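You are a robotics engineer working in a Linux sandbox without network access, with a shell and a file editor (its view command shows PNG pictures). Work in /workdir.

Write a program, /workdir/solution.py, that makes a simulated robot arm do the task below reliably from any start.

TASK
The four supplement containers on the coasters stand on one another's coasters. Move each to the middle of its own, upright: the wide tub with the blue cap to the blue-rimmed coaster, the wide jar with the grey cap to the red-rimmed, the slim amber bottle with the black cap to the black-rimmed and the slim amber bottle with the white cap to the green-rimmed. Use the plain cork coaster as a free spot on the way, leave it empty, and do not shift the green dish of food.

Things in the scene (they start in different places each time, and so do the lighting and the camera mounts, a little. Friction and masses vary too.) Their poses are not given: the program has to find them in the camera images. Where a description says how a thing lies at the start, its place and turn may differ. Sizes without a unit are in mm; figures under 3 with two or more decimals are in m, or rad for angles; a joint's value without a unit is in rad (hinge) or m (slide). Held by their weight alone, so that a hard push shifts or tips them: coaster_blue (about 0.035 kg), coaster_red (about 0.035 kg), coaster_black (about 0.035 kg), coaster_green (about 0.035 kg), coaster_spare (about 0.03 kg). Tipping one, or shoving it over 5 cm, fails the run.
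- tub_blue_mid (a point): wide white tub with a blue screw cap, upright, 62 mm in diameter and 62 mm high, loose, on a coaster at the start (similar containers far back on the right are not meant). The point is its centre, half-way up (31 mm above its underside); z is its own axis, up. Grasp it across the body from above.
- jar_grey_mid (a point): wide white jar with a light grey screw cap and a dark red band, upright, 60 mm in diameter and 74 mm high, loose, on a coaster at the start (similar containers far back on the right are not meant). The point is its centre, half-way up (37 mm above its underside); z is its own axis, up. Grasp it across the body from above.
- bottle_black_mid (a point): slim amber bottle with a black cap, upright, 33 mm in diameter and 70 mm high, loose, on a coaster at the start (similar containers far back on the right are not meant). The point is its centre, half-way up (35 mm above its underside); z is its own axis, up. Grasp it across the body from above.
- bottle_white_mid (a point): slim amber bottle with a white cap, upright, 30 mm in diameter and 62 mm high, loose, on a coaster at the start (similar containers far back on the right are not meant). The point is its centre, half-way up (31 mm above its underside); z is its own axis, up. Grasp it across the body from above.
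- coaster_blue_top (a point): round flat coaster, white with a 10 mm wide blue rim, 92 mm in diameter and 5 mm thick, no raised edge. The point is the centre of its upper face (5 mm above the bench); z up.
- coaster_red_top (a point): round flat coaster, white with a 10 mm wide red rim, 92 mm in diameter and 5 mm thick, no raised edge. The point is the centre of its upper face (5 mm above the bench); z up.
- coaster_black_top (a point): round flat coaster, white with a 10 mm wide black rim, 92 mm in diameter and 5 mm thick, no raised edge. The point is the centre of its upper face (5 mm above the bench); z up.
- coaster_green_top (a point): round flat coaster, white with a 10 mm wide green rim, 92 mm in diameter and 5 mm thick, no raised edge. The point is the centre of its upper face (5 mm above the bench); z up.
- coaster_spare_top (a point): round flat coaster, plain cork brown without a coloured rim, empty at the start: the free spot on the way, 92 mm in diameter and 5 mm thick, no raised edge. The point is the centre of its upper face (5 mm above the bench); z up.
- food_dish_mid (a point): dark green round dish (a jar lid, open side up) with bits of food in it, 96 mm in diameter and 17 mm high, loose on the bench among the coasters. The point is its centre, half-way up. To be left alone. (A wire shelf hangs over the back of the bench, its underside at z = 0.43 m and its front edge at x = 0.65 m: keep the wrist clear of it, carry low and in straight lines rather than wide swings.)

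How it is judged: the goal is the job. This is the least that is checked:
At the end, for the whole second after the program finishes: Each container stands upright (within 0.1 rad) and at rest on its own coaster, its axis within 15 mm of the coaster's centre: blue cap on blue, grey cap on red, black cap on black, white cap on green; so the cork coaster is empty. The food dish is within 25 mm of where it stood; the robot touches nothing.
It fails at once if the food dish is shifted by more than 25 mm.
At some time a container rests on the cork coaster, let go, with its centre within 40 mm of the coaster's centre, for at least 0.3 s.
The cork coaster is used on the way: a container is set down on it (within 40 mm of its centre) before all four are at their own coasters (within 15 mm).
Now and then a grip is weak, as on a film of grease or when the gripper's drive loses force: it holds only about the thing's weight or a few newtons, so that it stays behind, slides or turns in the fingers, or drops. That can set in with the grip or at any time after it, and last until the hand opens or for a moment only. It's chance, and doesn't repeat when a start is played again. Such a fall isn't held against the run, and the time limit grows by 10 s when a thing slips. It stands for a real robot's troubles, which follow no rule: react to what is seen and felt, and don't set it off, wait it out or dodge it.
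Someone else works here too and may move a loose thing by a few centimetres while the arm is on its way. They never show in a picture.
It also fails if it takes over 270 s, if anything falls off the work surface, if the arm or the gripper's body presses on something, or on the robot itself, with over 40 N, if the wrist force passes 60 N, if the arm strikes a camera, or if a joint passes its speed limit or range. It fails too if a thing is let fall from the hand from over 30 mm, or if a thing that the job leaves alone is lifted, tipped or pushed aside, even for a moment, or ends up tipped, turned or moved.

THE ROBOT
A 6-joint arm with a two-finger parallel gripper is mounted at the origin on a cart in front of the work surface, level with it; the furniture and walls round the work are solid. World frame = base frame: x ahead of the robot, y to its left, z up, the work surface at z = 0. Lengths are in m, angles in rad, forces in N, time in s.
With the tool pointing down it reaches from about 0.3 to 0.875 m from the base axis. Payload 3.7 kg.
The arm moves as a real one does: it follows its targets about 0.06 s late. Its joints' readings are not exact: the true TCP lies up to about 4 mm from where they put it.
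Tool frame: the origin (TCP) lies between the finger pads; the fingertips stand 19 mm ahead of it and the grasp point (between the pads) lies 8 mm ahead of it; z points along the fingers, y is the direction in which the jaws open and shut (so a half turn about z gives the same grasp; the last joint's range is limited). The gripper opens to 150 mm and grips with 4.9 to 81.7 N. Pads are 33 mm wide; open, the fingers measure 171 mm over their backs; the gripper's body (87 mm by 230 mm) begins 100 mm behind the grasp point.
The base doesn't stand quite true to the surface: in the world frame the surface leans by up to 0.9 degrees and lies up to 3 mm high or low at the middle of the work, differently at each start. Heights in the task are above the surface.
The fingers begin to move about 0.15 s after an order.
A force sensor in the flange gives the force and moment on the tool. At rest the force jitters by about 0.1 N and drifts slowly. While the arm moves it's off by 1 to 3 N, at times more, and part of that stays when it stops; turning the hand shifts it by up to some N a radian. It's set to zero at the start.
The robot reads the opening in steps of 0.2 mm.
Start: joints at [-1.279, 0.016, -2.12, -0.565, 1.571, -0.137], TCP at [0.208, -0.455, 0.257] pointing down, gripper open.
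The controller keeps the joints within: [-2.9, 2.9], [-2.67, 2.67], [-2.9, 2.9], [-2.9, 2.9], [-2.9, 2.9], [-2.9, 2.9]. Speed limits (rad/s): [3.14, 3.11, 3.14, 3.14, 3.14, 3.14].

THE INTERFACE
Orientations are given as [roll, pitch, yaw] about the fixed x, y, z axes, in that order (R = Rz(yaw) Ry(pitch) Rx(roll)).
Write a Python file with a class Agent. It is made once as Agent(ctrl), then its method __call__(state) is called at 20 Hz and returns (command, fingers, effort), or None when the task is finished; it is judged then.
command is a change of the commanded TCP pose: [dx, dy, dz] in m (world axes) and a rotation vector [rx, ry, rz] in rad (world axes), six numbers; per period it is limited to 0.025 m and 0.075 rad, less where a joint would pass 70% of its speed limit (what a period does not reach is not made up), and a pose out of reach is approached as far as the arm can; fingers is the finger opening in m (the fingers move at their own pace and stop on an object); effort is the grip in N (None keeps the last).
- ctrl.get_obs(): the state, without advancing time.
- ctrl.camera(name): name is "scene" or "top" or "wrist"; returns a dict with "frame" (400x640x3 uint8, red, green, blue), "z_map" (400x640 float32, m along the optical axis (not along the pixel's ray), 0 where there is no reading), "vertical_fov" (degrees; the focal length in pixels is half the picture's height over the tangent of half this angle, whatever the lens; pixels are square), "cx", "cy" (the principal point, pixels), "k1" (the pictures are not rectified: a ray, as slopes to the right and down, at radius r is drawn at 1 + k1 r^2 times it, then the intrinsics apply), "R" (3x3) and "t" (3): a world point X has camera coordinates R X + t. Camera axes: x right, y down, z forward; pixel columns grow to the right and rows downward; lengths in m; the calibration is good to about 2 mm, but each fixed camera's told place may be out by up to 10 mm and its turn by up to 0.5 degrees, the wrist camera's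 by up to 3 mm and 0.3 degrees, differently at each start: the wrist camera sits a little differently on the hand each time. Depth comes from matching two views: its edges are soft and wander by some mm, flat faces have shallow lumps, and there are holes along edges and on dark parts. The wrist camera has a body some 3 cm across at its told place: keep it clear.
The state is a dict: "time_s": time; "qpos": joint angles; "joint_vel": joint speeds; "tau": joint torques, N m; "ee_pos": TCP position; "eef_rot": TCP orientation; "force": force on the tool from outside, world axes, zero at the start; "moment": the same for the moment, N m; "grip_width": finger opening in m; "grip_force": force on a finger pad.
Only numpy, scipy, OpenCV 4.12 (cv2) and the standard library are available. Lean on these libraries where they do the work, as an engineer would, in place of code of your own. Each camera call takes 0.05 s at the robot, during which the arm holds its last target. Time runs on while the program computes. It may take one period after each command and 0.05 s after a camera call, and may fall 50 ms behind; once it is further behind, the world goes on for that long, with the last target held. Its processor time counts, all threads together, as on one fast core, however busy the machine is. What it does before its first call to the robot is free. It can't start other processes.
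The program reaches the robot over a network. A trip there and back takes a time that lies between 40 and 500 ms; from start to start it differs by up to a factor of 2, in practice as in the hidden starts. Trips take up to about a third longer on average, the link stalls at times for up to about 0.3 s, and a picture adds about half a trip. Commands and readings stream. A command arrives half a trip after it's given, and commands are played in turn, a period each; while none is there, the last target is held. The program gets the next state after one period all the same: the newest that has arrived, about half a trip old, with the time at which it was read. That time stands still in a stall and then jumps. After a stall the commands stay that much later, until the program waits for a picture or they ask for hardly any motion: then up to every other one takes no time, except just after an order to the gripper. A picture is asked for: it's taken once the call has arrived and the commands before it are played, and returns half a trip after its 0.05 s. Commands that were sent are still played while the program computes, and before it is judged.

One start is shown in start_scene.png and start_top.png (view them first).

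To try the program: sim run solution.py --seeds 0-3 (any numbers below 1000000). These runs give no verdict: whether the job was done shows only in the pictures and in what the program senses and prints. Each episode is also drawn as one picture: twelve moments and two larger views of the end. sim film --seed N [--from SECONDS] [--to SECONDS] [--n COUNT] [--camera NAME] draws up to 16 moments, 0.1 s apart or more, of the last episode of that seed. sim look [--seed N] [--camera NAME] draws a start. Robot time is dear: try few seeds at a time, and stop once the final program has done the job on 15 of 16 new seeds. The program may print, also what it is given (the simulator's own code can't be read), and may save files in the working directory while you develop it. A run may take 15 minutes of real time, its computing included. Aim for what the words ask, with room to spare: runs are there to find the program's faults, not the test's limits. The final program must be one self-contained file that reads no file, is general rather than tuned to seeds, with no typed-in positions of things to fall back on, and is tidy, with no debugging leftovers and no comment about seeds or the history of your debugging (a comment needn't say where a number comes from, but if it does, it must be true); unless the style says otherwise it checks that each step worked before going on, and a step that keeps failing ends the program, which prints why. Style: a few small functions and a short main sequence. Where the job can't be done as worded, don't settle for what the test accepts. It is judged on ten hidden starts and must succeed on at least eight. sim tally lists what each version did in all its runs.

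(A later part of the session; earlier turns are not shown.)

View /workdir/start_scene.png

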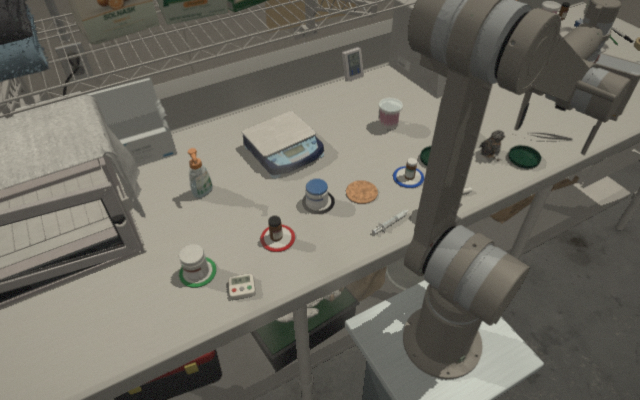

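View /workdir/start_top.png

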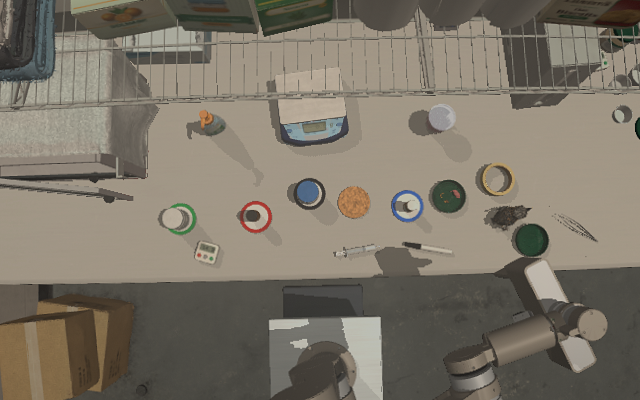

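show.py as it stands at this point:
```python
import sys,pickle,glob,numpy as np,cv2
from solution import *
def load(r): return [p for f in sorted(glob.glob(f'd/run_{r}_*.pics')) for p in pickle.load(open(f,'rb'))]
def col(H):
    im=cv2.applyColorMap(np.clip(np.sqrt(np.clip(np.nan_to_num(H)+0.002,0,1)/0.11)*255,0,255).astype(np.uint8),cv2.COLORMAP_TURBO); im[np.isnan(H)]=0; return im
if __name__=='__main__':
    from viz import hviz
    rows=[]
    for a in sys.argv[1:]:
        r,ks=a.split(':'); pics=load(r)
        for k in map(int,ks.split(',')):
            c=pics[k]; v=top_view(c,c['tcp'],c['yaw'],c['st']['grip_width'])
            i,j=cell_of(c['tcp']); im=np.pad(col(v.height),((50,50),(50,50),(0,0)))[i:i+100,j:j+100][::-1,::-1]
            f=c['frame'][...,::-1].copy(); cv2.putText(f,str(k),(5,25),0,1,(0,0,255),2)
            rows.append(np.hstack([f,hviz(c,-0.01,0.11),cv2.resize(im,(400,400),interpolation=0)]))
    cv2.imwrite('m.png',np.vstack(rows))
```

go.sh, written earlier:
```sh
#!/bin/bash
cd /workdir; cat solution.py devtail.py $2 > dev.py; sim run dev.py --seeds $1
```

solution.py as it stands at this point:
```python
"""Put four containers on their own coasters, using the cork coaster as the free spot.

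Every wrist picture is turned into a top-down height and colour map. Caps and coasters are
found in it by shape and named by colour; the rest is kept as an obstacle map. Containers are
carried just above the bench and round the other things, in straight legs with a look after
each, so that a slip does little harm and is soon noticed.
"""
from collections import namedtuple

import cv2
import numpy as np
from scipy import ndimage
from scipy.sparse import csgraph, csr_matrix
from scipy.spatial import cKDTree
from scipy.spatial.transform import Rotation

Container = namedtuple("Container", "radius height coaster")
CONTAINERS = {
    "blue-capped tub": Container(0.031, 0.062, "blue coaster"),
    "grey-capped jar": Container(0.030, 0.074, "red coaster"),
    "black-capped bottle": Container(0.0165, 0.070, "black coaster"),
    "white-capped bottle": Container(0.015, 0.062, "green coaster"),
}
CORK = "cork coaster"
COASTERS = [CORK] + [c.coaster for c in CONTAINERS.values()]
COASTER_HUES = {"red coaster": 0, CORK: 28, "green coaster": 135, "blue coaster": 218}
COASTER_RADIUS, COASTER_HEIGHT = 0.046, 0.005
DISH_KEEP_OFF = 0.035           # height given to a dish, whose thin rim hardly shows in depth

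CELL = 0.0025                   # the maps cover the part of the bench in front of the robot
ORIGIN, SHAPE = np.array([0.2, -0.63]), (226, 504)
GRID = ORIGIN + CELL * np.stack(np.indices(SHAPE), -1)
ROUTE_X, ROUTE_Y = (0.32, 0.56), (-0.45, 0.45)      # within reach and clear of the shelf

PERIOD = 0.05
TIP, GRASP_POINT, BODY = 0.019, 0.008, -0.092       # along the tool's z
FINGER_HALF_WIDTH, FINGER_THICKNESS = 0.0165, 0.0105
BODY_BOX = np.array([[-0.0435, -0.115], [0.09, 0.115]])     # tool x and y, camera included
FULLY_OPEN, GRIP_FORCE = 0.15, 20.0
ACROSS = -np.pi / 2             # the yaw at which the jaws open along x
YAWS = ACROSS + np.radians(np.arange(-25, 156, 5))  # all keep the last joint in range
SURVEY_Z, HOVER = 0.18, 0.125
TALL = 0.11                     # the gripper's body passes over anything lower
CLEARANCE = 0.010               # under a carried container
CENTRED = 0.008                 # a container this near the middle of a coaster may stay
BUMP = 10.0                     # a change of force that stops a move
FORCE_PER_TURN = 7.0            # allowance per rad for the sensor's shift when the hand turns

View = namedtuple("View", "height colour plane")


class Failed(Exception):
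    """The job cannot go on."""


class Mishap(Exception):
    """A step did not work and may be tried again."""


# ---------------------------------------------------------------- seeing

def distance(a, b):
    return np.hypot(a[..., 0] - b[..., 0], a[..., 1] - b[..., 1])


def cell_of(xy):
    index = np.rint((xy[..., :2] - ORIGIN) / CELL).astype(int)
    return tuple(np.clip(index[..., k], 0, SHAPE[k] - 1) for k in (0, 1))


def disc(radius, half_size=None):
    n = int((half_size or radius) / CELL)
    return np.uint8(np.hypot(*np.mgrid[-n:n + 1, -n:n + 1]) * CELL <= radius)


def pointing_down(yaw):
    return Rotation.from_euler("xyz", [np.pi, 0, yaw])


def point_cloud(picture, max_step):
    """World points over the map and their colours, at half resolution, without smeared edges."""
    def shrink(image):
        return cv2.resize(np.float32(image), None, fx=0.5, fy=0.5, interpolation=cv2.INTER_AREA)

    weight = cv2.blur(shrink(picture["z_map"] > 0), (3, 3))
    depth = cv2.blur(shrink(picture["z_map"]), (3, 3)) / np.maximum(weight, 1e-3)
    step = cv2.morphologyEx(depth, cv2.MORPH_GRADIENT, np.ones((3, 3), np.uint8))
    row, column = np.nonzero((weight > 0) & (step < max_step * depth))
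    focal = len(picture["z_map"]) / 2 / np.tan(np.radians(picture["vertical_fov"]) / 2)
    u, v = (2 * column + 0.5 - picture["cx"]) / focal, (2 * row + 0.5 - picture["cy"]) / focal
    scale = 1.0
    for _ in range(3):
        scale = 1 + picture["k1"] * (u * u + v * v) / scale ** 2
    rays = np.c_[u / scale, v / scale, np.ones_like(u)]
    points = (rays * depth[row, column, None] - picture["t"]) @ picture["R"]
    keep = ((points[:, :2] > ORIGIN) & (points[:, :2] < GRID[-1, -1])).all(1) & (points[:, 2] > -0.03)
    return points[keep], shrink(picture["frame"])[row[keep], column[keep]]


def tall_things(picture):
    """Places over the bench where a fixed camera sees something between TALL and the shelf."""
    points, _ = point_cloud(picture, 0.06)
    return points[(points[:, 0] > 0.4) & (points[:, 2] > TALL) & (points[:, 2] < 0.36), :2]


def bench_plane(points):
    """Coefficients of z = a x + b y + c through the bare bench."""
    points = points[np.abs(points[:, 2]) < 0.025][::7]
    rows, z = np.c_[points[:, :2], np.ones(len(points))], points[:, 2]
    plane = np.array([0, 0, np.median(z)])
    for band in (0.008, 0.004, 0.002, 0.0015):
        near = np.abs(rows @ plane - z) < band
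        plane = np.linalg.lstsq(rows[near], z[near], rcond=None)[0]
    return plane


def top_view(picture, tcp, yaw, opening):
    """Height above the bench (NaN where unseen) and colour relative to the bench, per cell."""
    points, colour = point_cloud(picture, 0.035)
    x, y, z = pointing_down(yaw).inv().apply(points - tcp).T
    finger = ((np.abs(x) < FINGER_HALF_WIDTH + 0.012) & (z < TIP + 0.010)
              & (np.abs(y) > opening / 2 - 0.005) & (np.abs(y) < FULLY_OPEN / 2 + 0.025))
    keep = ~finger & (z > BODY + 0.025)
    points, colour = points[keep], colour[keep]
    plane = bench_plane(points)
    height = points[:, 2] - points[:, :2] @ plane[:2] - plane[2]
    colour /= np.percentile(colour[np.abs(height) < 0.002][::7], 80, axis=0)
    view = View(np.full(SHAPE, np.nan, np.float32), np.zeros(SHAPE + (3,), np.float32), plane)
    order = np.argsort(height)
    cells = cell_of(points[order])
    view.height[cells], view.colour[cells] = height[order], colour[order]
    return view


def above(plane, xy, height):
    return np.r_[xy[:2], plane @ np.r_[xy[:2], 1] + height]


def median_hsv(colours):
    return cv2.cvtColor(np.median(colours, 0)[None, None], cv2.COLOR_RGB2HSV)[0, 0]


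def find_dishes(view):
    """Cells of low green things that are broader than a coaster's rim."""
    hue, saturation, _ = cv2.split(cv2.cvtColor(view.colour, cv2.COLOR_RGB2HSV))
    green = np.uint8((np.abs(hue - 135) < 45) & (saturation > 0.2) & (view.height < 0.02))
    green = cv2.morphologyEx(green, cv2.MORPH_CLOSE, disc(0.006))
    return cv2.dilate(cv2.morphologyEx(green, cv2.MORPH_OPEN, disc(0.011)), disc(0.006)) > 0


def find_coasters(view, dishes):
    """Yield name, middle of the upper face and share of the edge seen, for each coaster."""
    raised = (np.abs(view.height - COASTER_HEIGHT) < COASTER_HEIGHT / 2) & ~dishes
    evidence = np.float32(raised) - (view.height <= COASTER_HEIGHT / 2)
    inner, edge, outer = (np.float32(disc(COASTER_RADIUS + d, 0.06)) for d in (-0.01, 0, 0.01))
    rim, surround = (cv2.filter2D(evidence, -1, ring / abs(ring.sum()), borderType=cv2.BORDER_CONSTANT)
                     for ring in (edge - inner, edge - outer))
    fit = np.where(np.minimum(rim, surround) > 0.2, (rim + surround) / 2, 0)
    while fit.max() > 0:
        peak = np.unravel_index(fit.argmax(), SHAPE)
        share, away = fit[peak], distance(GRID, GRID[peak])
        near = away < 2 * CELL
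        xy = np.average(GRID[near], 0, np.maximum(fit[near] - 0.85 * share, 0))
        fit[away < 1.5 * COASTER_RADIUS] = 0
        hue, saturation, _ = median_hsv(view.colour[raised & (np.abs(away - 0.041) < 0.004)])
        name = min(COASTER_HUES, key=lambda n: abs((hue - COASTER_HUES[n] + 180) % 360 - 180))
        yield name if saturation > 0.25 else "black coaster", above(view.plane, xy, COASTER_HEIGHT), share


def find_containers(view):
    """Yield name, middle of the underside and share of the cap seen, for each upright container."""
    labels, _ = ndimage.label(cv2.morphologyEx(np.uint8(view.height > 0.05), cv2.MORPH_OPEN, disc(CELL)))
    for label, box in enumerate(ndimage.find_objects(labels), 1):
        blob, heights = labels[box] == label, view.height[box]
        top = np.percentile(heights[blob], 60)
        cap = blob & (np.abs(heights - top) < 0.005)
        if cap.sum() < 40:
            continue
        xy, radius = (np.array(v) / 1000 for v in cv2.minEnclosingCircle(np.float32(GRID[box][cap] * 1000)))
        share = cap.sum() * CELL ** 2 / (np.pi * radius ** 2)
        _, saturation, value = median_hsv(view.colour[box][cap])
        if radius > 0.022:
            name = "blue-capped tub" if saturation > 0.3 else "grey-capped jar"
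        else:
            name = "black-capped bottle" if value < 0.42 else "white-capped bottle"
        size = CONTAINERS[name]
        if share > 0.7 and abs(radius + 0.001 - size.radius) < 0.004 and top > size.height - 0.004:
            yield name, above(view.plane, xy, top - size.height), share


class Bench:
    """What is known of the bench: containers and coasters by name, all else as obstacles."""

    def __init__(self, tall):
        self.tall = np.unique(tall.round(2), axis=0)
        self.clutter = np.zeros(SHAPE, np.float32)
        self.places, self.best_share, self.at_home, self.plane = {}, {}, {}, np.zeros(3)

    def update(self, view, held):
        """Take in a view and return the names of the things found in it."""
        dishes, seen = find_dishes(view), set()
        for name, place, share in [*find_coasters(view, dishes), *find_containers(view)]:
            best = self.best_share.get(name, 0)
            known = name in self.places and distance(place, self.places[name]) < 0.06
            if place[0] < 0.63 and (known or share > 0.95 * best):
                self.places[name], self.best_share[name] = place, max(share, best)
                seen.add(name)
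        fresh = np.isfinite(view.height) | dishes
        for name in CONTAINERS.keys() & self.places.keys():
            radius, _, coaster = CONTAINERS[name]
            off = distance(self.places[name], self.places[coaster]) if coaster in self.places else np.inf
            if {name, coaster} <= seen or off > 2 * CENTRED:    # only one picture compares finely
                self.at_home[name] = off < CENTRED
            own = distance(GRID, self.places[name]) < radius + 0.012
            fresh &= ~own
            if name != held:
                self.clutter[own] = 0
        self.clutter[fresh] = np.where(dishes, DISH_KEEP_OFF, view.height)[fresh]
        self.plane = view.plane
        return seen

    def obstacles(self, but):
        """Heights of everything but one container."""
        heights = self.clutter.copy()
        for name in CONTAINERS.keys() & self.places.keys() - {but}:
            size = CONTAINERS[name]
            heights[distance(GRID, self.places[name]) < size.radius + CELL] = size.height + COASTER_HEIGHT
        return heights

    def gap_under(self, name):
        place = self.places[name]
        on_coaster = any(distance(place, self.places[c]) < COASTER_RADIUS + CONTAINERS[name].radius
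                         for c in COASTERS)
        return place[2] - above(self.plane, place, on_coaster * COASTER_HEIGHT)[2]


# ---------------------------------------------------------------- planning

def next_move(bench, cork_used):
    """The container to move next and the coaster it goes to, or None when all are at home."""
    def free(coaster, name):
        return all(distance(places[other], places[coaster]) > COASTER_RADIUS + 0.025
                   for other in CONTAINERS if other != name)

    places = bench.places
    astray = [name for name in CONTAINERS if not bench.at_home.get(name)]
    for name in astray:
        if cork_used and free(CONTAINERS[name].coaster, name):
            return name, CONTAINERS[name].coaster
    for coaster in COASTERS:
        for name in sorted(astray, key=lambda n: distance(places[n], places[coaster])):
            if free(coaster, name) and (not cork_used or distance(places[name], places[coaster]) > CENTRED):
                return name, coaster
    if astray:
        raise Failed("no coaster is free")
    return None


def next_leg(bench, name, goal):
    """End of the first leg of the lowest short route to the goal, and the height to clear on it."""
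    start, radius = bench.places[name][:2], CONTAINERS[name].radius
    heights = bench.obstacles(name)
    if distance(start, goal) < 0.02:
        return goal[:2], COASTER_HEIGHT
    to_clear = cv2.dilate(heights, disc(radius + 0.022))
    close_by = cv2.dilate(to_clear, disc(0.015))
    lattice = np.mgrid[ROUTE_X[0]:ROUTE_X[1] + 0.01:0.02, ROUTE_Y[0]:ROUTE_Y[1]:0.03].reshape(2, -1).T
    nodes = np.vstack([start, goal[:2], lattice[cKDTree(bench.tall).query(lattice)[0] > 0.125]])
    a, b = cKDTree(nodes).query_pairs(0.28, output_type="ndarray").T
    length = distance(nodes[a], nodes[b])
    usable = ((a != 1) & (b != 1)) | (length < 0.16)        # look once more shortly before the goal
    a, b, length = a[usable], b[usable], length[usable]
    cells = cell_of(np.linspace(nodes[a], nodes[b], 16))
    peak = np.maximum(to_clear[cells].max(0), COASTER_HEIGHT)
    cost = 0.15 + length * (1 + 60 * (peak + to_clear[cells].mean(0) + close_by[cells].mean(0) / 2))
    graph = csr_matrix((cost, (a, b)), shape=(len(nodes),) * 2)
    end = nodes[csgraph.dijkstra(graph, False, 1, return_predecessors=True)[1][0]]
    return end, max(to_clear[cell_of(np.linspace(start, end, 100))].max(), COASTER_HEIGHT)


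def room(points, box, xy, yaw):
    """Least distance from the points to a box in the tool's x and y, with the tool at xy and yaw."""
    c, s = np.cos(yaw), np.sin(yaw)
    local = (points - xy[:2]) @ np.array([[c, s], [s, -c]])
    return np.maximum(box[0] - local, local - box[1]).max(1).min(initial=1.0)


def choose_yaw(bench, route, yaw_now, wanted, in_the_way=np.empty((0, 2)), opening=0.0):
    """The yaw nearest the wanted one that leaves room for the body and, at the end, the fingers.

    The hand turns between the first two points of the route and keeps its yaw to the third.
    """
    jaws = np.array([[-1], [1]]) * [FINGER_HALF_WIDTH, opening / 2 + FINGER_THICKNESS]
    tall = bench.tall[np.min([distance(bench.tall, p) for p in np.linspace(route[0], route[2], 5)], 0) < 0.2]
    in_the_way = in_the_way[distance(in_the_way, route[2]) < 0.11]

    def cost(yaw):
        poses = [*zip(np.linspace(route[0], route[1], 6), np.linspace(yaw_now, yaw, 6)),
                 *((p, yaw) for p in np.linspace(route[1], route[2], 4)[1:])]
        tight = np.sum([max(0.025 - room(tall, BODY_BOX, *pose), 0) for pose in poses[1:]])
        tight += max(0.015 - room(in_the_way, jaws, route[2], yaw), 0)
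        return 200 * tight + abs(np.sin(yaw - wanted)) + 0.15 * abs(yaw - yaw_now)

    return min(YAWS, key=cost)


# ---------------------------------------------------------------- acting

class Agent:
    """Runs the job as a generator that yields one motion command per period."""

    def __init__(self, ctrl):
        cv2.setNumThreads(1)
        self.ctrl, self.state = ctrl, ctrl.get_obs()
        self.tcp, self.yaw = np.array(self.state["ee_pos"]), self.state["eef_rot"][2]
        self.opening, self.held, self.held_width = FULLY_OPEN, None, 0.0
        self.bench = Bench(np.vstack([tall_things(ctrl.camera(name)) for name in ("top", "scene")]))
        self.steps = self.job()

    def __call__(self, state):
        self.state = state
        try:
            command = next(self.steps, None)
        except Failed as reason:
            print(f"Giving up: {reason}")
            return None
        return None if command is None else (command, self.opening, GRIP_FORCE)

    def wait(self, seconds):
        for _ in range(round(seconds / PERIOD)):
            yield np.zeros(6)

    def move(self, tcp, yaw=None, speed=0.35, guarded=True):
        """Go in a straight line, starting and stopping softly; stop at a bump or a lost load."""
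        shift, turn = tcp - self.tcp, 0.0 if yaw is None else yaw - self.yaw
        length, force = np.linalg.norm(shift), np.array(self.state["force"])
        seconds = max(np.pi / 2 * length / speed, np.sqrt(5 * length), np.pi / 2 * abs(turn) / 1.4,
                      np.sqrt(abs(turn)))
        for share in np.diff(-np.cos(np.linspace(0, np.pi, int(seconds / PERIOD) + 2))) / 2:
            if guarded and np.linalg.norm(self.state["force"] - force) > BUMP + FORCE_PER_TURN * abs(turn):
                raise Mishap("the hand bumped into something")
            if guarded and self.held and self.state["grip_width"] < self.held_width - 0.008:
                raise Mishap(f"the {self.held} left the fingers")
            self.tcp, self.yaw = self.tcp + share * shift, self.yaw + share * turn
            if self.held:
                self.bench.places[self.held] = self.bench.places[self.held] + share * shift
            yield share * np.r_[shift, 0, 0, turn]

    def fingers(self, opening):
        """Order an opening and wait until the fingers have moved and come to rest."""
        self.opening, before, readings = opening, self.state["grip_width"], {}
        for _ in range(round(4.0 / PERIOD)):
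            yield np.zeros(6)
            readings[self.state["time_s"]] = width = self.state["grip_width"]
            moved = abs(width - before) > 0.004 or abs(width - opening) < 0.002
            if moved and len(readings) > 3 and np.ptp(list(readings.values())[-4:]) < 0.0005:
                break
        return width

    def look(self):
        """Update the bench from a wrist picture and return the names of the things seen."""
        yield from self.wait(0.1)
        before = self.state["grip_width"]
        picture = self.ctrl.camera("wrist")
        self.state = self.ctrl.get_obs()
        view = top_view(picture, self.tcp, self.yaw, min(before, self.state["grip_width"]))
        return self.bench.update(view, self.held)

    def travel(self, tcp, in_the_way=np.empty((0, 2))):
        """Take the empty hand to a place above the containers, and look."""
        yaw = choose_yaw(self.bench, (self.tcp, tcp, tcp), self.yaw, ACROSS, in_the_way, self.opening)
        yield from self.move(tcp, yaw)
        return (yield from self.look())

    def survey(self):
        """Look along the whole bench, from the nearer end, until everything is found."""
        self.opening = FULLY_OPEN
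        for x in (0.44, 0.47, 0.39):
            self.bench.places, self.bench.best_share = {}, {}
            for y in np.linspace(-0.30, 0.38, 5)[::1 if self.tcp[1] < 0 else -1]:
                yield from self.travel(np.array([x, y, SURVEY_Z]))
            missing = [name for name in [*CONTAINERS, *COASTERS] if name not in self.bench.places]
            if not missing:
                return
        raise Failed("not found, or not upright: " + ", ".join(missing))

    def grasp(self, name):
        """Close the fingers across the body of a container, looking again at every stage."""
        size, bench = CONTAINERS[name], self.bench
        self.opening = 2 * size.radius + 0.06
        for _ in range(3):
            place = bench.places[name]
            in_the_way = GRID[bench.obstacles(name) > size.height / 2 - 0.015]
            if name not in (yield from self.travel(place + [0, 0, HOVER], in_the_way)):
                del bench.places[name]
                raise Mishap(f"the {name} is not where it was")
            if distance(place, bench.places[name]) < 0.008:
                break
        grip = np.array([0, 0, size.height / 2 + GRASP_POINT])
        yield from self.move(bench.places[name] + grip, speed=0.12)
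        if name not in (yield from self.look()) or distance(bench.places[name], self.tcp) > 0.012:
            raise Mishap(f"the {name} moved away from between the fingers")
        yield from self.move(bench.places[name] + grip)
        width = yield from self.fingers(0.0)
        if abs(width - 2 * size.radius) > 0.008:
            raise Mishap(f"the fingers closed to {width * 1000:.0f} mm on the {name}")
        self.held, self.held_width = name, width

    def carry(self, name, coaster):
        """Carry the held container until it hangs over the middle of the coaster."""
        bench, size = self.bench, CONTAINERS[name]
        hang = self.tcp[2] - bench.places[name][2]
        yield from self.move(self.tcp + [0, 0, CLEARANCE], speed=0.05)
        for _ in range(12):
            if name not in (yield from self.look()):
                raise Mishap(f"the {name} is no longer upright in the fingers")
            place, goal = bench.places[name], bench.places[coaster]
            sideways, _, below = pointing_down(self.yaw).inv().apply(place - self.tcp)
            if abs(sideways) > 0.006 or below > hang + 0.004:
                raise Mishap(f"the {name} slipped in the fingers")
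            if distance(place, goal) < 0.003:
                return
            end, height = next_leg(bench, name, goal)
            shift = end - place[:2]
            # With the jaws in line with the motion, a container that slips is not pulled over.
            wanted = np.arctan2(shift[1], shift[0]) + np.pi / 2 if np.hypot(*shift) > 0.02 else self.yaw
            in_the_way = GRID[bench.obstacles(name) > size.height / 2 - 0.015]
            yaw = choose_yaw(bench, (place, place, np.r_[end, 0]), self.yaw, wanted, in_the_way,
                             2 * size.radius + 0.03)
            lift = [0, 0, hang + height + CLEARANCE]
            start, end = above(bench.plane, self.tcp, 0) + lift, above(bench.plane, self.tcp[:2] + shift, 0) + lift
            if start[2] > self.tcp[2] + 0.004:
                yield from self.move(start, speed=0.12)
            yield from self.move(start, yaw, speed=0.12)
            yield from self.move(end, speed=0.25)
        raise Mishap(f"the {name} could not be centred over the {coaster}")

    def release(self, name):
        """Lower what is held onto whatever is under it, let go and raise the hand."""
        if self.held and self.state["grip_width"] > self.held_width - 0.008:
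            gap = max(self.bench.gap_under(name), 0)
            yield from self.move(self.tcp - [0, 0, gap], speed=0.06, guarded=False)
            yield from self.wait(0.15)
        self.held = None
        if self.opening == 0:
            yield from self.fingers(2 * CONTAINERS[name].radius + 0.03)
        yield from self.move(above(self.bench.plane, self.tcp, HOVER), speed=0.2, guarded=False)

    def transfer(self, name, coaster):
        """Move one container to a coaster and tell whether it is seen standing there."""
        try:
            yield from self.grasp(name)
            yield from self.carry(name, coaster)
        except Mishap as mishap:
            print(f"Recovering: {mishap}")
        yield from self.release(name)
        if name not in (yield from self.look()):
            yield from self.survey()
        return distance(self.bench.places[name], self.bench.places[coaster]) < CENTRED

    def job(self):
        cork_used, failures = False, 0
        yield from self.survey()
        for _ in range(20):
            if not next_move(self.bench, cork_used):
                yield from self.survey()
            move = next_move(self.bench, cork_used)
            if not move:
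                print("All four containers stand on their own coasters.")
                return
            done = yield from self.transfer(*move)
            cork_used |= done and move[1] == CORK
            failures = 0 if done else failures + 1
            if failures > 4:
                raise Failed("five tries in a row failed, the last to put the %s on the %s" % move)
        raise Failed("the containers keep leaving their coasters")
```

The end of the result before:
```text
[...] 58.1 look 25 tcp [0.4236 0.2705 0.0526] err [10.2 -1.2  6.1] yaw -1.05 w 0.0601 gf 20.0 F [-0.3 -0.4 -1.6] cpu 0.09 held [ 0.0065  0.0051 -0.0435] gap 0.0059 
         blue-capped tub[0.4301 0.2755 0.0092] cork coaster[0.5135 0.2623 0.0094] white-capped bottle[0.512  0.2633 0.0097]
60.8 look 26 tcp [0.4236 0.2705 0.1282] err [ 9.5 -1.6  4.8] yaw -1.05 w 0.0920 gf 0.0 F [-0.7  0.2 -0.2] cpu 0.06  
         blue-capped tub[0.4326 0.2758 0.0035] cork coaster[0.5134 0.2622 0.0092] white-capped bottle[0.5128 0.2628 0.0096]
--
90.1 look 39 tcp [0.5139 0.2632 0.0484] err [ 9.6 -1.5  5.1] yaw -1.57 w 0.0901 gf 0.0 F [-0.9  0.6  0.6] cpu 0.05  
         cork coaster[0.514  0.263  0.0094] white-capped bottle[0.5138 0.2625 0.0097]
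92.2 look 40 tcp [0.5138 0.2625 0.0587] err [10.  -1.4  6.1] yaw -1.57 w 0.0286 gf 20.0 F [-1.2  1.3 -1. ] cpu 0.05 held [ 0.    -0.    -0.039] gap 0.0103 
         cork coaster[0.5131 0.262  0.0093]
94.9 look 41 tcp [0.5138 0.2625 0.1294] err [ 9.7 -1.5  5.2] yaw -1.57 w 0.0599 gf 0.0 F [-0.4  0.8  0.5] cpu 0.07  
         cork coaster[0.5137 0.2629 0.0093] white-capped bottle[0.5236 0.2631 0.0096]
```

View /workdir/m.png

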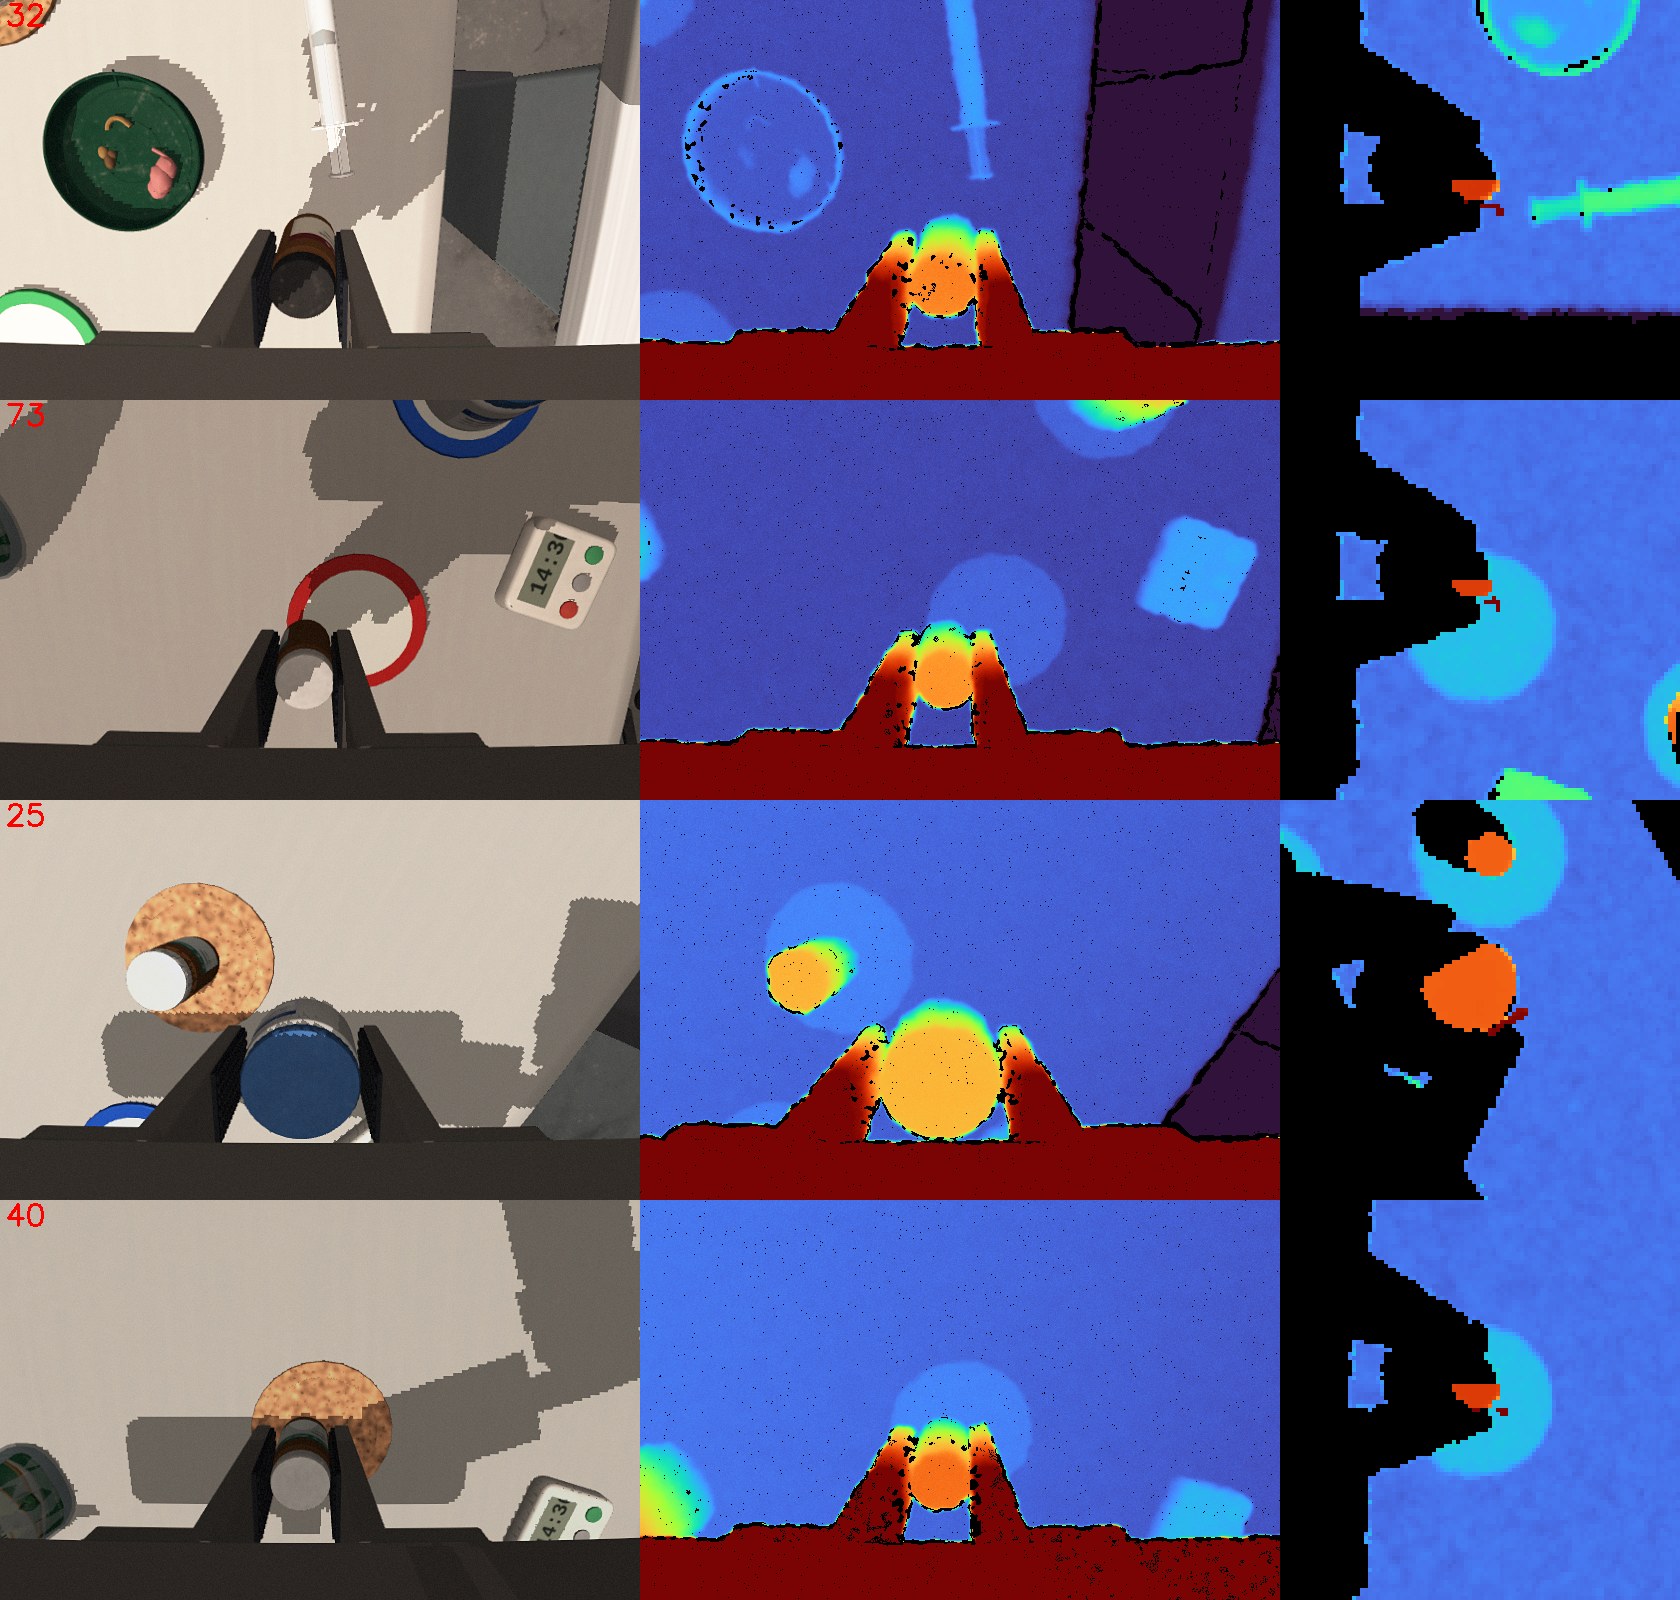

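```bash
cd /workdir; cat > forces.py <<'E'
import pickle,sys,numpy as np
np.set_printoptions(precision=3,suppress=True,linewidth=200)
for r in sys.argv[1:]:
    log,_=pickle.load(open(f'd/run_{r}.pkl','rb'))
    F=np.array([l[0]['force'] for l in log]); Q=np.array([l[0]['qpos'] for l in log]); print(r,'q',Q.min(0),Q.max(0))
    last=-99
    for i in range(len(log)):
        if abs(F[i,2])>4 and i-last>30:
            last=i; j=i+np.abs(F[i:i+30,2]).argmax(); l=log[j]; print('  t %.1f'%l[0]['time_s'],F[j],l[0]['ee_pos'],'w %.3f'%l[0]['grip_width'],l[2],l[3], F[i:i+14,2].round(0))
E
python3 forces.py 18963901 18964370
python3 - <<'E'
import pickle,numpy as np
np.set_printoptions(precision=3,suppress=True,linewidth=200)
log,_=pickle.load(open('/workdir/d/run_18964018.pkl','rb'))
for l in log:
    if 40<l[0]['time_s']<43.3: print(round(l[0]['time_s'],2),l[0]['ee_pos'],l[1],l[0]['qpos'],l[0]['eef_rot'])
print()
for l in log:
    if 35<l[0]['time_s']<37.2: print(round(l[0]['time_s'],2),l[0]['ee_pos'][2].round(4),l[1][2].round(4),l[0]['grip_width'],round(l[0]['grip_force'],1),l[2],l[0]['force'])
E
```

```text
18963901 q [-1.279  0.016 -2.691 -1.595  1.57  -1.261] [ 0.594  0.748 -1.759 -0.564  1.572  2.556]
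  t 22.5 [-5.766 -0.679 21.271] [ 0.483 -0.169  0.046] w 0.029 0.06 None [21. 18. 19. 19. 19. 19. 19. -0.  0.  0.  0.  0.  0.  1.]
  t 75.3 [-0.755  0.97  13.357] [0.542 0.411 0.05 ] w 0.029 0.06 None [13.  6.  5.  6.  6.  5.  0.  1.  0.  0.  0.  0.  0.  0.]
  t 92.0 [-2.082 -0.883 13.05 ] [ 0.481 -0.172  0.051] w 0.032 0.063 None [13. 11. 10.  9.  9.  9.  1.  0. -0. -0. -0.  0. -0.  0.]
  t 113.2 [ 0.946 -1.64  12.516] [ 0.473 -0.337  0.052] w 0.058 0.09 None [13.  8.  8.  7.  7.  7.  7.  1.  1. -0. -0. -0. -0.  0.]
  t 134.1 [-5.721 -5.213 24.48 ] [0.497 0.153 0.052] w 0.032 0.063 None [24. 17. 17. 16. 16. 16.  1.  0.  1.  1.  1.  1.  1.  1.]
18964370 q [-1.279  0.016 -2.9   -1.828  1.568 -1.322] [ 0.6    0.709 -1.829 -0.535  1.581  2.605]
  t 23.8 [-1.879 -0.144  5.116] [0.482 0.412 0.049] w 0.029 0.0 white-capped bottle [ 4.  4.  5.  5.  5.  5.  0. -1. -0. -0. -0. -1. -1. -0.]
  t 27.5 [-4.367  0.941 13.673] [0.514 0.263 0.05 ] w 0.029 0.06 None [14.  9. 10. 10.  9. 10.  9.  0.  1.  1.  0.  0.  0.  1.]
  t 50.3 [-2.717 -2.733 19.862] [0.425 0.271 0.043] w 0.060 0.092 None [19. 20. 19. 18. 18. 18. 18.  1.  1.  0.  1.  1.  0.  1.]
  t 58.7 [-7.001 -3.384 25.937] [0.434 0.269 0.054] w 0.060 0.092 None [26. 26. 24. 24. 24. 24. -1. -1.  0.  0.  1.  1.  0.  1.]
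  t 75.6 [-3.577 -0.772 10.998] [0.495 0.41  0.053] w 0.061 0.092 None [ 6.  9. 11. 10. 10. 10.  9. -0. -0. -0. -0. -0.  0. -0.]
  t 84.7 [-1.383  1.447  4.537] [0.495 0.414 0.053] w 0.060 0.092 None [ 5.  3. -0.  0. -0. -1. -0.  1.  1.  1.  1.  0.  0.  1.]
  t 92.9 [-7.115 -0.712 22.957] [0.524 0.261 0.054] w 0.029 0.06 None [23. 10. 11. 11. 11. 11. -0.  1.  0.  0.  0. -0.  0.  0.]
  t 109.7 [ 1.111 -1.435  7.107] [0.568 0.24  0.054] w 0.029 0.06 None [7. 7. 7. 7. 0. 1. 0. 1. 1. 0. 1. 0. 0. 0.]
  t 119.2 [-3.825  1.907 17.987] [0.58  0.225 0.051] w 0.029 0.06 None [16. 18. 16. 16. 16.  9.  1.  1.  1.  1.  1.  0.  1.  1.]
  t 127.4 [-1.931  1.021  8.575] [0.588 0.234 0.05 ] w 0.029 0.06 None [9. 8. 9. 8. 8. 8. 0. 0. 0. 1. 0. 0. 0. 0.]
  t 135.2 [-4.969  1.026 21.629] [0.596 0.231 0.05 ] w 0.029 0.06 None [22.  9.  9.  9.  9.  0.  0.  1.  0.  1.  1.  1.  1.  1.]
40.02 [0.372 0.128 0.062] [0.326 0.011 0.061] [ 0.156  0.465 -2.711 -1.606  1.571  0.505] [ 3.142  0.    -0.348]
40.06 [0.369 0.12  0.062] [0.325 0.007 0.061] [ 0.138  0.466 -2.728 -1.623  1.571  0.486] [-3.141 -0.001 -0.349]
40.11 [0.365 0.109 0.062] [0.323 0.004 0.061] [ 0.11   0.468 -2.752 -1.65   1.571  0.458] [-3.141 -0.001 -0.349]
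40.17 [0.36  0.096 0.062] [0.323 0.002 0.061] [ 0.076  0.473 -2.779 -1.683  1.571  0.424] [-3.141 -0.001 -0.349]
40.22 [0.356 0.084 0.062] [0.322 0.001 0.061] [ 0.046  0.479 -2.802 -1.712  1.571  0.395] [-3.141 -0.001 -0.349]
40.27 [0.351 0.074 0.062] [0.322 0.001 0.061] [ 0.015  0.487 -2.824 -1.742  1.571  0.364] [-3.141 -0.001 -0.349]
40.33 [0.346 0.061 0.062] [0.322 0.001 0.061] [-0.02   0.498 -2.848 -1.776  1.571  0.33 ] [-3.141 -0.001 -0.349]
41.16 [0.332 0.001 0.066] [0.322 0.001 0.061] [-0.202  0.485 -2.9   -1.805  1.569  0.147] [ 3.138  0.008 -0.349]
41.21 [0.332 0.001 0.066] [0.322 0.001 0.06 ] [-0.202  0.485 -2.9   -1.805  1.569  0.147] [ 3.138  0.008 -0.349]
41.26 [0.332 0.001 0.066] [0.322 0.001 0.058] [-0.202  0.485 -2.9   -1.805  1.569  0.147] [ 3.138  0.009 -0.349]
41.31 [0.332 0.001 0.065] [0.322 0.001 0.056] [-0.202  0.485 -2.9   -1.805  1.569  0.147] [ 3.138  0.009 -0.349]
41.38 [0.332 0.001 0.065] [0.322 0.001 0.053] [-0.202  0.485 -2.9   -1.805  1.569  0.147] [ 3.138  0.009 -0.349]
41.43 [0.332 0.001 0.065] [0.322 0.001 0.051] [-0.202  0.485 -2.9   -1.805  1.569  0.147] [ 3.138  0.009 -0.349]
41.51 [0.332 0.001 0.065] [0.322 0.001 0.048] [-0.202  0.485 -2.9   -1.805  1.569  0.147] [ 3.138  0.009 -0.349]
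41.56 [0.332 0.001 0.065] [0.322 0.001 0.045] [-0.202  0.485 -2.9   -1.805  1.569  0.147] [ 3.138  0.009 -0.349]
41.59 [0.332 0.001 0.065] [0.322 0.001 0.043] [-0.202  0.485 -2.9   -1.805  1.569  0.147] [ 3.138  0.009 -0.349]
41.62 [0.332 0.001 0.065] [0.322 0.001 0.04 ] [-0.202  0.485 -2.9   -1.805  1.569  0.147] [ 3.138  0.009 -0.349]
41.67 [0.332 0.001 0.065] [0.322 0.001 0.039] [-0.202  0.485 -2.9   -1.805  1.569  0.147] [ 3.138  0.009 -0.349]
41.72 [0.332 0.001 0.065] [0.322 0.001 0.038] [-0.202  0.486 -2.9   -1.805  1.569  0.147] [ 3.138  0.01  -0.349]
41.76 [0.332 0.001 0.065] [0.322 0.001 0.037] [-0.201  0.49  -2.9   -1.809  1.569  0.147] [ 3.138  0.01  -0.349]
41.81 [0.333 0.001 0.064] [0.322 0.001 0.037] [-0.201  0.498 -2.9   -1.819  1.569  0.147] [ 3.138  0.009 -0.348]
41.9 [0.334 0.001 0.061] [0.322 0.001 0.037] [-0.2    0.526 -2.9   -1.846  1.569  0.148] [ 3.138  0.009 -0.348]
41.95 [0.335 0.001 0.058] [0.322 0.001 0.037] [-0.2    0.546 -2.9   -1.864  1.569  0.148] [ 3.138  0.01  -0.348]
41.99 [0.335 0.001 0.056] [0.322 0.001 0.037] [-0.2    0.563 -2.9   -1.88   1.569  0.149] [ 3.138  0.012 -0.348]
42.04 [0.335 0.001 0.053] [0.322 0.001 0.037] [-0.199  0.581 -2.9   -1.895  1.569  0.149] [ 3.137  0.015 -0.348]
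42.09 [0.334 0.002 0.051] [0.322 0.001 0.037] [-0.199  0.588 -2.9   -1.897  1.569  0.149] [ 3.137  0.019 -0.349]
42.15 [0.336 0.001 0.051] [0.322 0.001 0.037] [-0.199  0.595 -2.9   -1.911  1.569  0.15 ] [ 3.137  0.013 -0.349]
42.2 [0.337 0.001 0.05 ] [0.322 0.001 0.037] [-0.198  0.611 -2.9   -1.93   1.569  0.15 ] [ 3.138  0.009 -0.349]
42.25 [0.338 0.001 0.048] [0.322 0.001 0.037] [-0.198  0.629 -2.9   -1.946  1.568  0.151] [ 3.138  0.011 -0.349]
42.25 [0.338 0.001 0.048] [0.322 0.001 0.037] [-0.198  0.629 -2.9   -1.946  1.568  0.151] [ 3.138  0.011 -0.349]
42.3 [0.337 0.001 0.045] [0.322 0.001 0.037] [-0.198  0.644 -2.9   -1.959  1.568  0.151] [ 3.137  0.014 -0.349]
42.35 [0.337 0.001 0.044] [0.322 0.001 0.037] [-0.198  0.655 -2.9   -1.968  1.568  0.151] [ 3.137  0.016 -0.349]
42.38 [0.337 0.001 0.043] [0.322 0.001 0.037] [-0.198  0.658 -2.9   -1.97   1.568  0.151] [ 3.137  0.016 -0.349]
42.4 [0.337 0.001 0.043] [0.322 0.001 0.037] [-0.198  0.66  -2.9   -1.972  1.568  0.151] [ 3.137  0.016 -0.349]
42.45 [0.337 0.001 0.043] [0.322 0.001 0.037] [-0.198  0.661 -2.9   -1.973  1.568  0.151] [ 3.137  0.016 -0.349]
42.5 [0.337 0.001 0.043] [0.322 0.001 0.037] [-0.198  0.66  -2.9   -1.973  1.568  0.151] [ 3.137  0.015 -0.349]
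42.64 [0.338 0.001 0.044] [0.322 0.001 0.037] [-0.198  0.659 -2.9   -1.973  1.568  0.151] [ 3.137  0.013 -0.349]
42.69 [0.338 0.001 0.044] [0.322 0.001 0.037] [-0.198  0.658 -2.9   -1.973  1.568  0.151] [ 3.137  0.013 -0.349]
42.74 [0.338 0.001 0.044] [0.322 0.001 0.037] [-0.198  0.658 -2.9   -1.973  1.568  0.151] [ 3.137  0.013 -0.349]
42.77 [0.338 0.001 0.044] [0.322 0.001 0.037] [-0.198  0.658 -2.9   -1.973  1.568  0.151] [ 3.137  0.013 -0.349]
42.83 [0.338 0.001 0.044] [0.322 0.001 0.037] [-0.198  0.658 -2.9   -1.973  1.568  0.151] [ 3.137  0.013 -0.349]
42.88 [0.338 0.001 0.044] [0.322 0.001 0.037] [-0.198  0.658 -2.9   -1.973  1.568  0.151] [ 3.137  0.013 -0.349]
42.94 [0.338 0.001 0.044] [0.322 0.001 0.037] [-0.198  0.658 -2.9   -1.973  1.568  0.151] [ 3.137  0.013 -0.349]
42.99 [0.338 0.001 0.044] [0.322 0.001 0.037] [-0.198  0.658 -2.9   -1.973  1.568  0.151] [ 3.137  0.013 -0.349]
43.05 [0.338 0.001 0.044] [0.322 0.001 0.037] [-0.198  0.658 -2.9   -1.973  1.568  0.151] [ 3.137  0.013 -0.349]
43.1 [0.338 0.001 0.044] [0.322 0.001 0.039] [-0.198  0.658 -2.9   -1.973  1.568  0.151] [ 3.137  0.013 -0.349]
43.15 [0.338 0.001 0.044] [0.322 0.001 0.042] [-0.198  0.658 -2.9   -1.973  1.568  0.151] [ 3.137  0.013 -0.349]
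43.19 [0.338 0.001 0.044] [0.322 0.001 0.047] [-0.198  0.658 -2.9   -1.973  1.568  0.151] [ 3.137  0.013 -0.349]
43.24 [0.338 0.001 0.044] [0.322 0.001 0.054] [-0.198  0.658 -2.9   -1.973  1.568  0.151] [ 3.137  0.013 -0.349]
43.29 [0.338 0.001 0.044] [0.322 0.001 0.062] [-0.198  0.658 -2.9   -1.973  1.568  0.151] [ 3.137  0.013 -0.349]

35.05 0.0473 0.0463 0.093093 0.0 0.0 [-1.36   0.731  0.503]
35.06 0.0473 0.0463 0.093093 0.0 0.0 [-1.214  0.521  0.389]
35.11 0.0474 0.0463 0.093093 0.0 0.0 [-0.888  0.608  0.393]
35.16 0.0475 0.0463 0.093093 0.0 0.0 [-1.269  0.329  0.205]
35.24 0.0476 0.0463 0.092225 0.0 0.0 [-1.096  0.666  0.461]
35.29 0.0476 0.0463 0.087017 0.0 0.0 [-1.027  0.478  0.378]
35.36 0.0475 0.0463 0.076601 0.0 0.0 [-1.238  0.364  0.102]
35.41 0.0474 0.0463 0.06813799999999999 0.0 0.0 [-1.325  0.695 -0.008]
35.44 0.0473 0.0463 0.062278999999999994 0.0 0.0 [-1.314  0.513  0.251]
35.49 0.0473 0.0463 0.053382 0.0 0.0 [-1.302  0.695  0.422]
35.54 0.0472 0.0463 0.044702 0.0 0.0 [-1.034  0.562  0.369]
35.58 0.0472 0.0463 0.038842999999999996 0.3 0.0 [-1.1    0.948 -0.168]
35.62 0.0472 0.0463 0.032333 19.7 0.0 [-1.311  0.693  0.044]
35.67 0.0471 0.0463 0.032333 19.7 0.0 [-1.585  0.935  1.083]
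35.74 0.0471 0.0463 0.032333 19.7 0.0 [-1.268  0.556  1.096]
35.79 0.0471 0.0463 0.032333 19.7 0.0 [-1.412  0.858  0.959]
35.83 0.0471 0.0468 0.032333 19.7 0.0 [-1.329  0.781  1.1  ]
35.83 0.0471 0.0482 0.032333 19.7 0.0 [-1.329  0.781  1.1  ]
35.88 0.0471 0.0502 0.032333 19.7 0.0 [-1.43   0.999  1.698]
35.93 0.0471 0.0525 0.032333 19.7 0.0 [-1.672  0.823  1.814]
36.05 0.0471 0.0545 0.032333 19.7 0.0 [-1.633  0.799  2.202]
36.1 0.0471 0.0558 0.032333 19.7 0.0 [-1.848  0.71   2.481]
36.14 0.0471 0.0563 0.032333 19.7 0.0 [-2.059  0.976  2.703]
36.19 0.0471 0.0563 0.032333 19.7 0.0 [-1.979  0.73   2.88 ]
36.23 0.0471 0.0563 0.032333 19.7 0.0 [-1.753  0.874  3.137]
37.15 0.0571 0.057 0.032333 19.7 0.0 [-1.322  0.088 -0.536]
```

```bash
cd /workdir; python3 - <<'E'
s=open('solution.py').read()
def rep(a,b):
    global s
    assert s.count(a)==1,a
    s=s.replace(a,b)
rep("""ROUTE_X, ROUTE_Y = (0.32, 0.56), (-0.45, 0.45)      # within reach and clear of the shelf
""","""ROUTE_X, ROUTE_Y = (0.32, 0.56), (-0.45, 0.45)      # over the bench and clear of the shelf
INNER_REACH = 0.355             # low down, the elbow is near its limit any closer to the base
""")
rep("""    cells = cell_of(np.linspace(nodes[a], nodes[b], 16))
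""","""    samples = np.linspace(nodes[a], nodes[b], 16)
    cells = cell_of(samples)
""")
rep("""    graph = csr_matrix(""","""    cost += 1000 * np.maximum(INNER_REACH - distance(samples, np.zeros(2)), 0).sum(0)
    graph = csr_matrix(""")
rep("(np.abs(y) > opening / 2 - 0.005)","(np.abs(y) > opening / 2 + MASK)")
rep("View = namedtuple","MASK = 0.002\nView = namedtuple")
open('solution.py','w').write(s)
E
cat > masktest.py <<'E'
import solution as S, numpy as np
from show import load
pics=[p for r in ('18963901','18964018','18964370') for p in load(r) if p['tcp'][2]<0.1 ]
print(len(pics))
for M in (-0.003,0.0,0.002,0.005,0.02):
  S.MASK=M; out=[]
  for b in (-0.005,0,0.005):
    miss=0; sh=[]; ex=[]
    for c in pics:
        R=S.pointing_down(c['yaw']); tcp=c['st']['ee_pos']
        v=S.top_view(c,tcp+R.apply([0,b,0]),c['yaw'],c['st']['grip_width'])
        f=[(n,p,s) for n,p,s in S.find_containers(v) if S.distance(p,tcp)<0.03]
        if not f: miss+=1
        else:
            sh.append(f[0][2])
            if c['held']: ex.append(R.inv().apply(f[0][1]-tcp)[:2])
    out.append('miss %d share min %.2f sd %s'%(miss,min(sh),(np.std(ex,0)*1000).round(1)))
  print(M,out)
E
python3 masktest.py
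```

```text
101
-0.003 ['miss 0 share min 0.71 sd [5.  1.6]', 'miss 0 share min 0.83 sd [4.9 1.3]', 'miss 1 share min 0.70 sd [5.  1.7]']
0.0 ['miss 1 share min 0.80 sd [4.8 1.6]', 'miss 0 share min 0.80 sd [4.7 1.4]', 'miss 0 share min 0.79 sd [5.  1.7]']
0.002 ['miss 1 share min 0.83 sd [4.7 1.5]', 'miss 0 share min 0.84 sd [4.7 1.7]', 'miss 0 share min 0.83 sd [4.9 1.5]']
0.005 ['miss 1 share min 0.83 sd [4.5 1.6]', 'miss 1 share min 0.83 sd [4.6 1.7]', 'miss 0 share min 0.80 sd [4.8 1.5]']
0.02 ['miss 1 share min 0.83 sd [4.6 1.7]', 'miss 1 share min 0.83 sd [4.6 1.7]', 'miss 1 share min 0.83 sd [4.6 1.7]']
```

```bash
cd /workdir; python3 - <<'E'
s=open('solution.py').read()
def rep(a,b):
    global s
    assert s.count(a)==1,a
    s=s.replace(a,b)
rep("""        cap = blob & (np.abs(heights - top) < 0.005)
""","""        cap = ndimage.binary_opening(blob & (np.abs(heights - top) < 0.005), np.ones((3, 3)))
""")
open('solution.py','w').write(s)
E
python3 masktest.py
```

```text
101
-0.003 ['miss 0 share min 0.78 sd [5.  1.5]', 'miss 0 share min 0.84 sd [5.  1.3]', 'miss 0 share min 0.70 sd [4.9 1.6]']
0.0 ['miss 0 share min 0.81 sd [5.  1.5]', 'miss 0 share min 0.85 sd [4.8 1.5]', 'miss 0 share min 0.79 sd [4.9 1.6]']
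0.002 ['miss 0 share min 0.84 sd [4.9 1.4]', 'miss 0 share min 0.85 sd [4.9 1.7]', 'miss 0 share min 0.84 sd [4.7 1.4]']
0.005 ['miss 0 share min 0.87 sd [4.8 1.6]', 'miss 0 share min 0.85 sd [4.8 1.6]', 'miss 0 share min 0.85 sd [4.7 1.6]']
0.02 ['miss 0 share min 0.85 sd [4.8 1.6]', 'miss 0 share min 0.85 sd [4.8 1.6]', 'miss 0 share min 0.85 sd [4.8 1.6]']
```

```bash
cd /workdir; rm d/run_18963901*; python3 - <<'E'
s=open('solution.py').read()
def rep(a,b):
    global s
    assert s.count(a)==1,a
    s=s.replace(a,b)
rep("MASK = 0.002\n","")
rep("opening / 2 + MASK","opening / 2 + 0.002")
rep("def update(self, view, held):","def update(self, view, tcp, held):")
rep("""        fresh = np.isfinite(view.height) | dishes
""","""        hand = (distance(GRID, tcp) < 0.13) & (view.height > tcp[2] - TIP - 0.015)
        fresh = np.isfinite(view.height) & ~hand | dishes
""")
rep("heights = self.clutter.copy()","heights = cv2.medianBlur(self.clutter, 3)")
rep("""        view = top_view(picture, self.tcp, self.yaw, min(before, self.state["grip_width"]))
        return self.bench.update(view, self.held)
""","""        if np.linalg.norm(self.state["ee_pos"] - self.tcp) > 0.004:     # the arm fell short
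            self.tcp = np.array(self.state["ee_pos"])
        view = top_view(picture, self.tcp, self.yaw, min(before, self.state["grip_width"]))
        return self.bench.update(view, self.tcp, self.held)
""")
rep("""        self.opening = FULLY_OPEN
        for x in (0.44, 0.47, 0.39):
            self.bench.places, self.bench.best_share = {}, {}
""","""        self.opening, self.bench.places, self.bench.best_share = FULLY_OPEN, {}, {}
        for x in (0.46, 0.40, 0.50):
""")
rep("SURVEY_Z, HOVER = 0.18,","SURVEY_Z, HOVER = 0.21,")
rep("""            gap = max(self.bench.gap_under(name), 0)
            yield from self.move(self.tcp - [0, 0, gap], speed=0.06, guarded=False)
""","""            gap = max(self.bench.gap_under(name) - 0.001, 0)
            yield from self.move(self.tcp - [0, 0, gap], speed=0.025 + gap / 2, guarded=False)
""")
open('solution.py','w').write(s)
E
./go.sh 11-14
```

```text
seed 11: ran (118.82 s, 2.04 s of it while the program computed)
  peaks (forces smoothed over 0.04 s; joint_speed as a share of its limit): {'wrist_N': 6.87, 'joint_speed': 0.63}
  printed:
    d/run_19644143
    11-29 grey-capped jar -> cork coaster: True, 1.9 mm, looks 5-10
    29-51 black-capped bottle -> black coaster: True, 1.6 mm, looks 11-17
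    51-68 blue-capped tub -> blue coaster: True, 1.5 mm, looks 18-23
    68-82 white-capped bottle -> green coaster: True, 2.1 mm, looks 24-29
    82-108 grey-capped jar -> red coaster: True, 3.1 mm, looks 30-38
    All four containers stand on their own coasters.
    end {'blue-': 0.8, 'grey-': 0.7, 'black': 6.5, 'white': 3.7} looks 44
seed 12: ran (129.12 s, 2.57 s of it while the program computed)
  peaks (forces smoothed over 0.04 s; joint_speed as a share of its limit): {'wrist_N': 4.88, 'joint_speed': 0.53}
  printed:
    d/run_19644224
    10-20 white-capped bottle -> cork coaster: True, 2.7 mm, looks 5-9
    20-45 blue-capped tub -> blue coaster: True, 1.5 mm, looks 10-17
    45-65 white-capped bottle -> green coaster: True, 2.9 mm, looks 18-26
    65-79 grey-capped jar -> cork coaster: True, 1.9 mm, looks 27-32
    79-93 black-capped bottle -> black coaster: True, 0.6 mm, looks 33-38
    Recovering: the grey-capped jar slipped in the fingers
    93-102 grey-capped jar -> red coaster: False, 429.3 mm, looks 39-42
    102-119 grey-capped jar -> red coaster: True, 1.8 mm, looks 43-49
    All four containers stand on their own coasters.
    end {'blue-': 2.3, 'grey-': 4.3, 'black': 4.1, 'white': 4.3} looks 55
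seed 13: ran (119.74 s, 1.38 s of it while the program computed)
  peaks (forces smoothed over 0.04 s; joint_speed as a share of its limit): {'wrist_N': 3.37, 'joint_speed': 0.63}
  printed:
    d/run_19644844
    10-26 black-capped bottle -> cork coaster: True, 2.6 mm, looks 5-9
    26-40 blue-capped tub -> blue coaster: True, 1.6 mm, looks 10-14
    40-55 black-capped bottle -> black coaster: True, 3.9 mm, looks 15-20
    55-73 white-capped bottle -> cork coaster: True, 0.4 mm, looks 21-26
    73-89 grey-capped jar -> red coaster: True, 2.5 mm, looks 27-32
    89-110 white-capped bottle -> green coaster: True, 2.0 mm, looks 33-39
    All four containers stand on their own coasters.
    end {'blue-': 2.7, 'grey-': 2.4, 'black': 3.7, 'white': 3.7} looks 45
seed 14: ran (128.03 s, 2.38 s of it while the program computed)
  peaks (forces smoothed over 0.04 s; joint_speed as a share of its limit): {'wrist_N': 5.21, 'joint_speed': 0.6}
  printed:
    d/run_19644966
    10-27 grey-capped jar -> cork coaster: True, 1.4 mm, looks 5-10
    27-39 white-capped bottle -> green coaster: True, 2.5 mm, looks 11-15
    39-55 grey-capped jar -> red coaster: True, 3.8 mm, looks 16-21
    55-73 black-capped bottle -> cork coaster: True, 2.1 mm, looks 22-28
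    73-91 blue-capped tub -> blue coaster: True, 4.1 mm, looks 29-34
    91-118 black-capped bottle -> black coaster: True, 3.6 mm, looks 35-43
    All four containers stand on their own coasters.
    end {'blue-': 4.0, 'grey-': 2.5, 'black': 5.8, 'white': 1.3} looks 49
seed 11 drawn, picture: /workdir/pics/film_11_11.png
seed 12 drawn, picture: /workdir/pics/film_11_12.png
seed 13 drawn, picture: /workdir/pics/film_11_13.png
seed 14 drawn, picture: /workdir/pics/film_11_14.png
4 run
```

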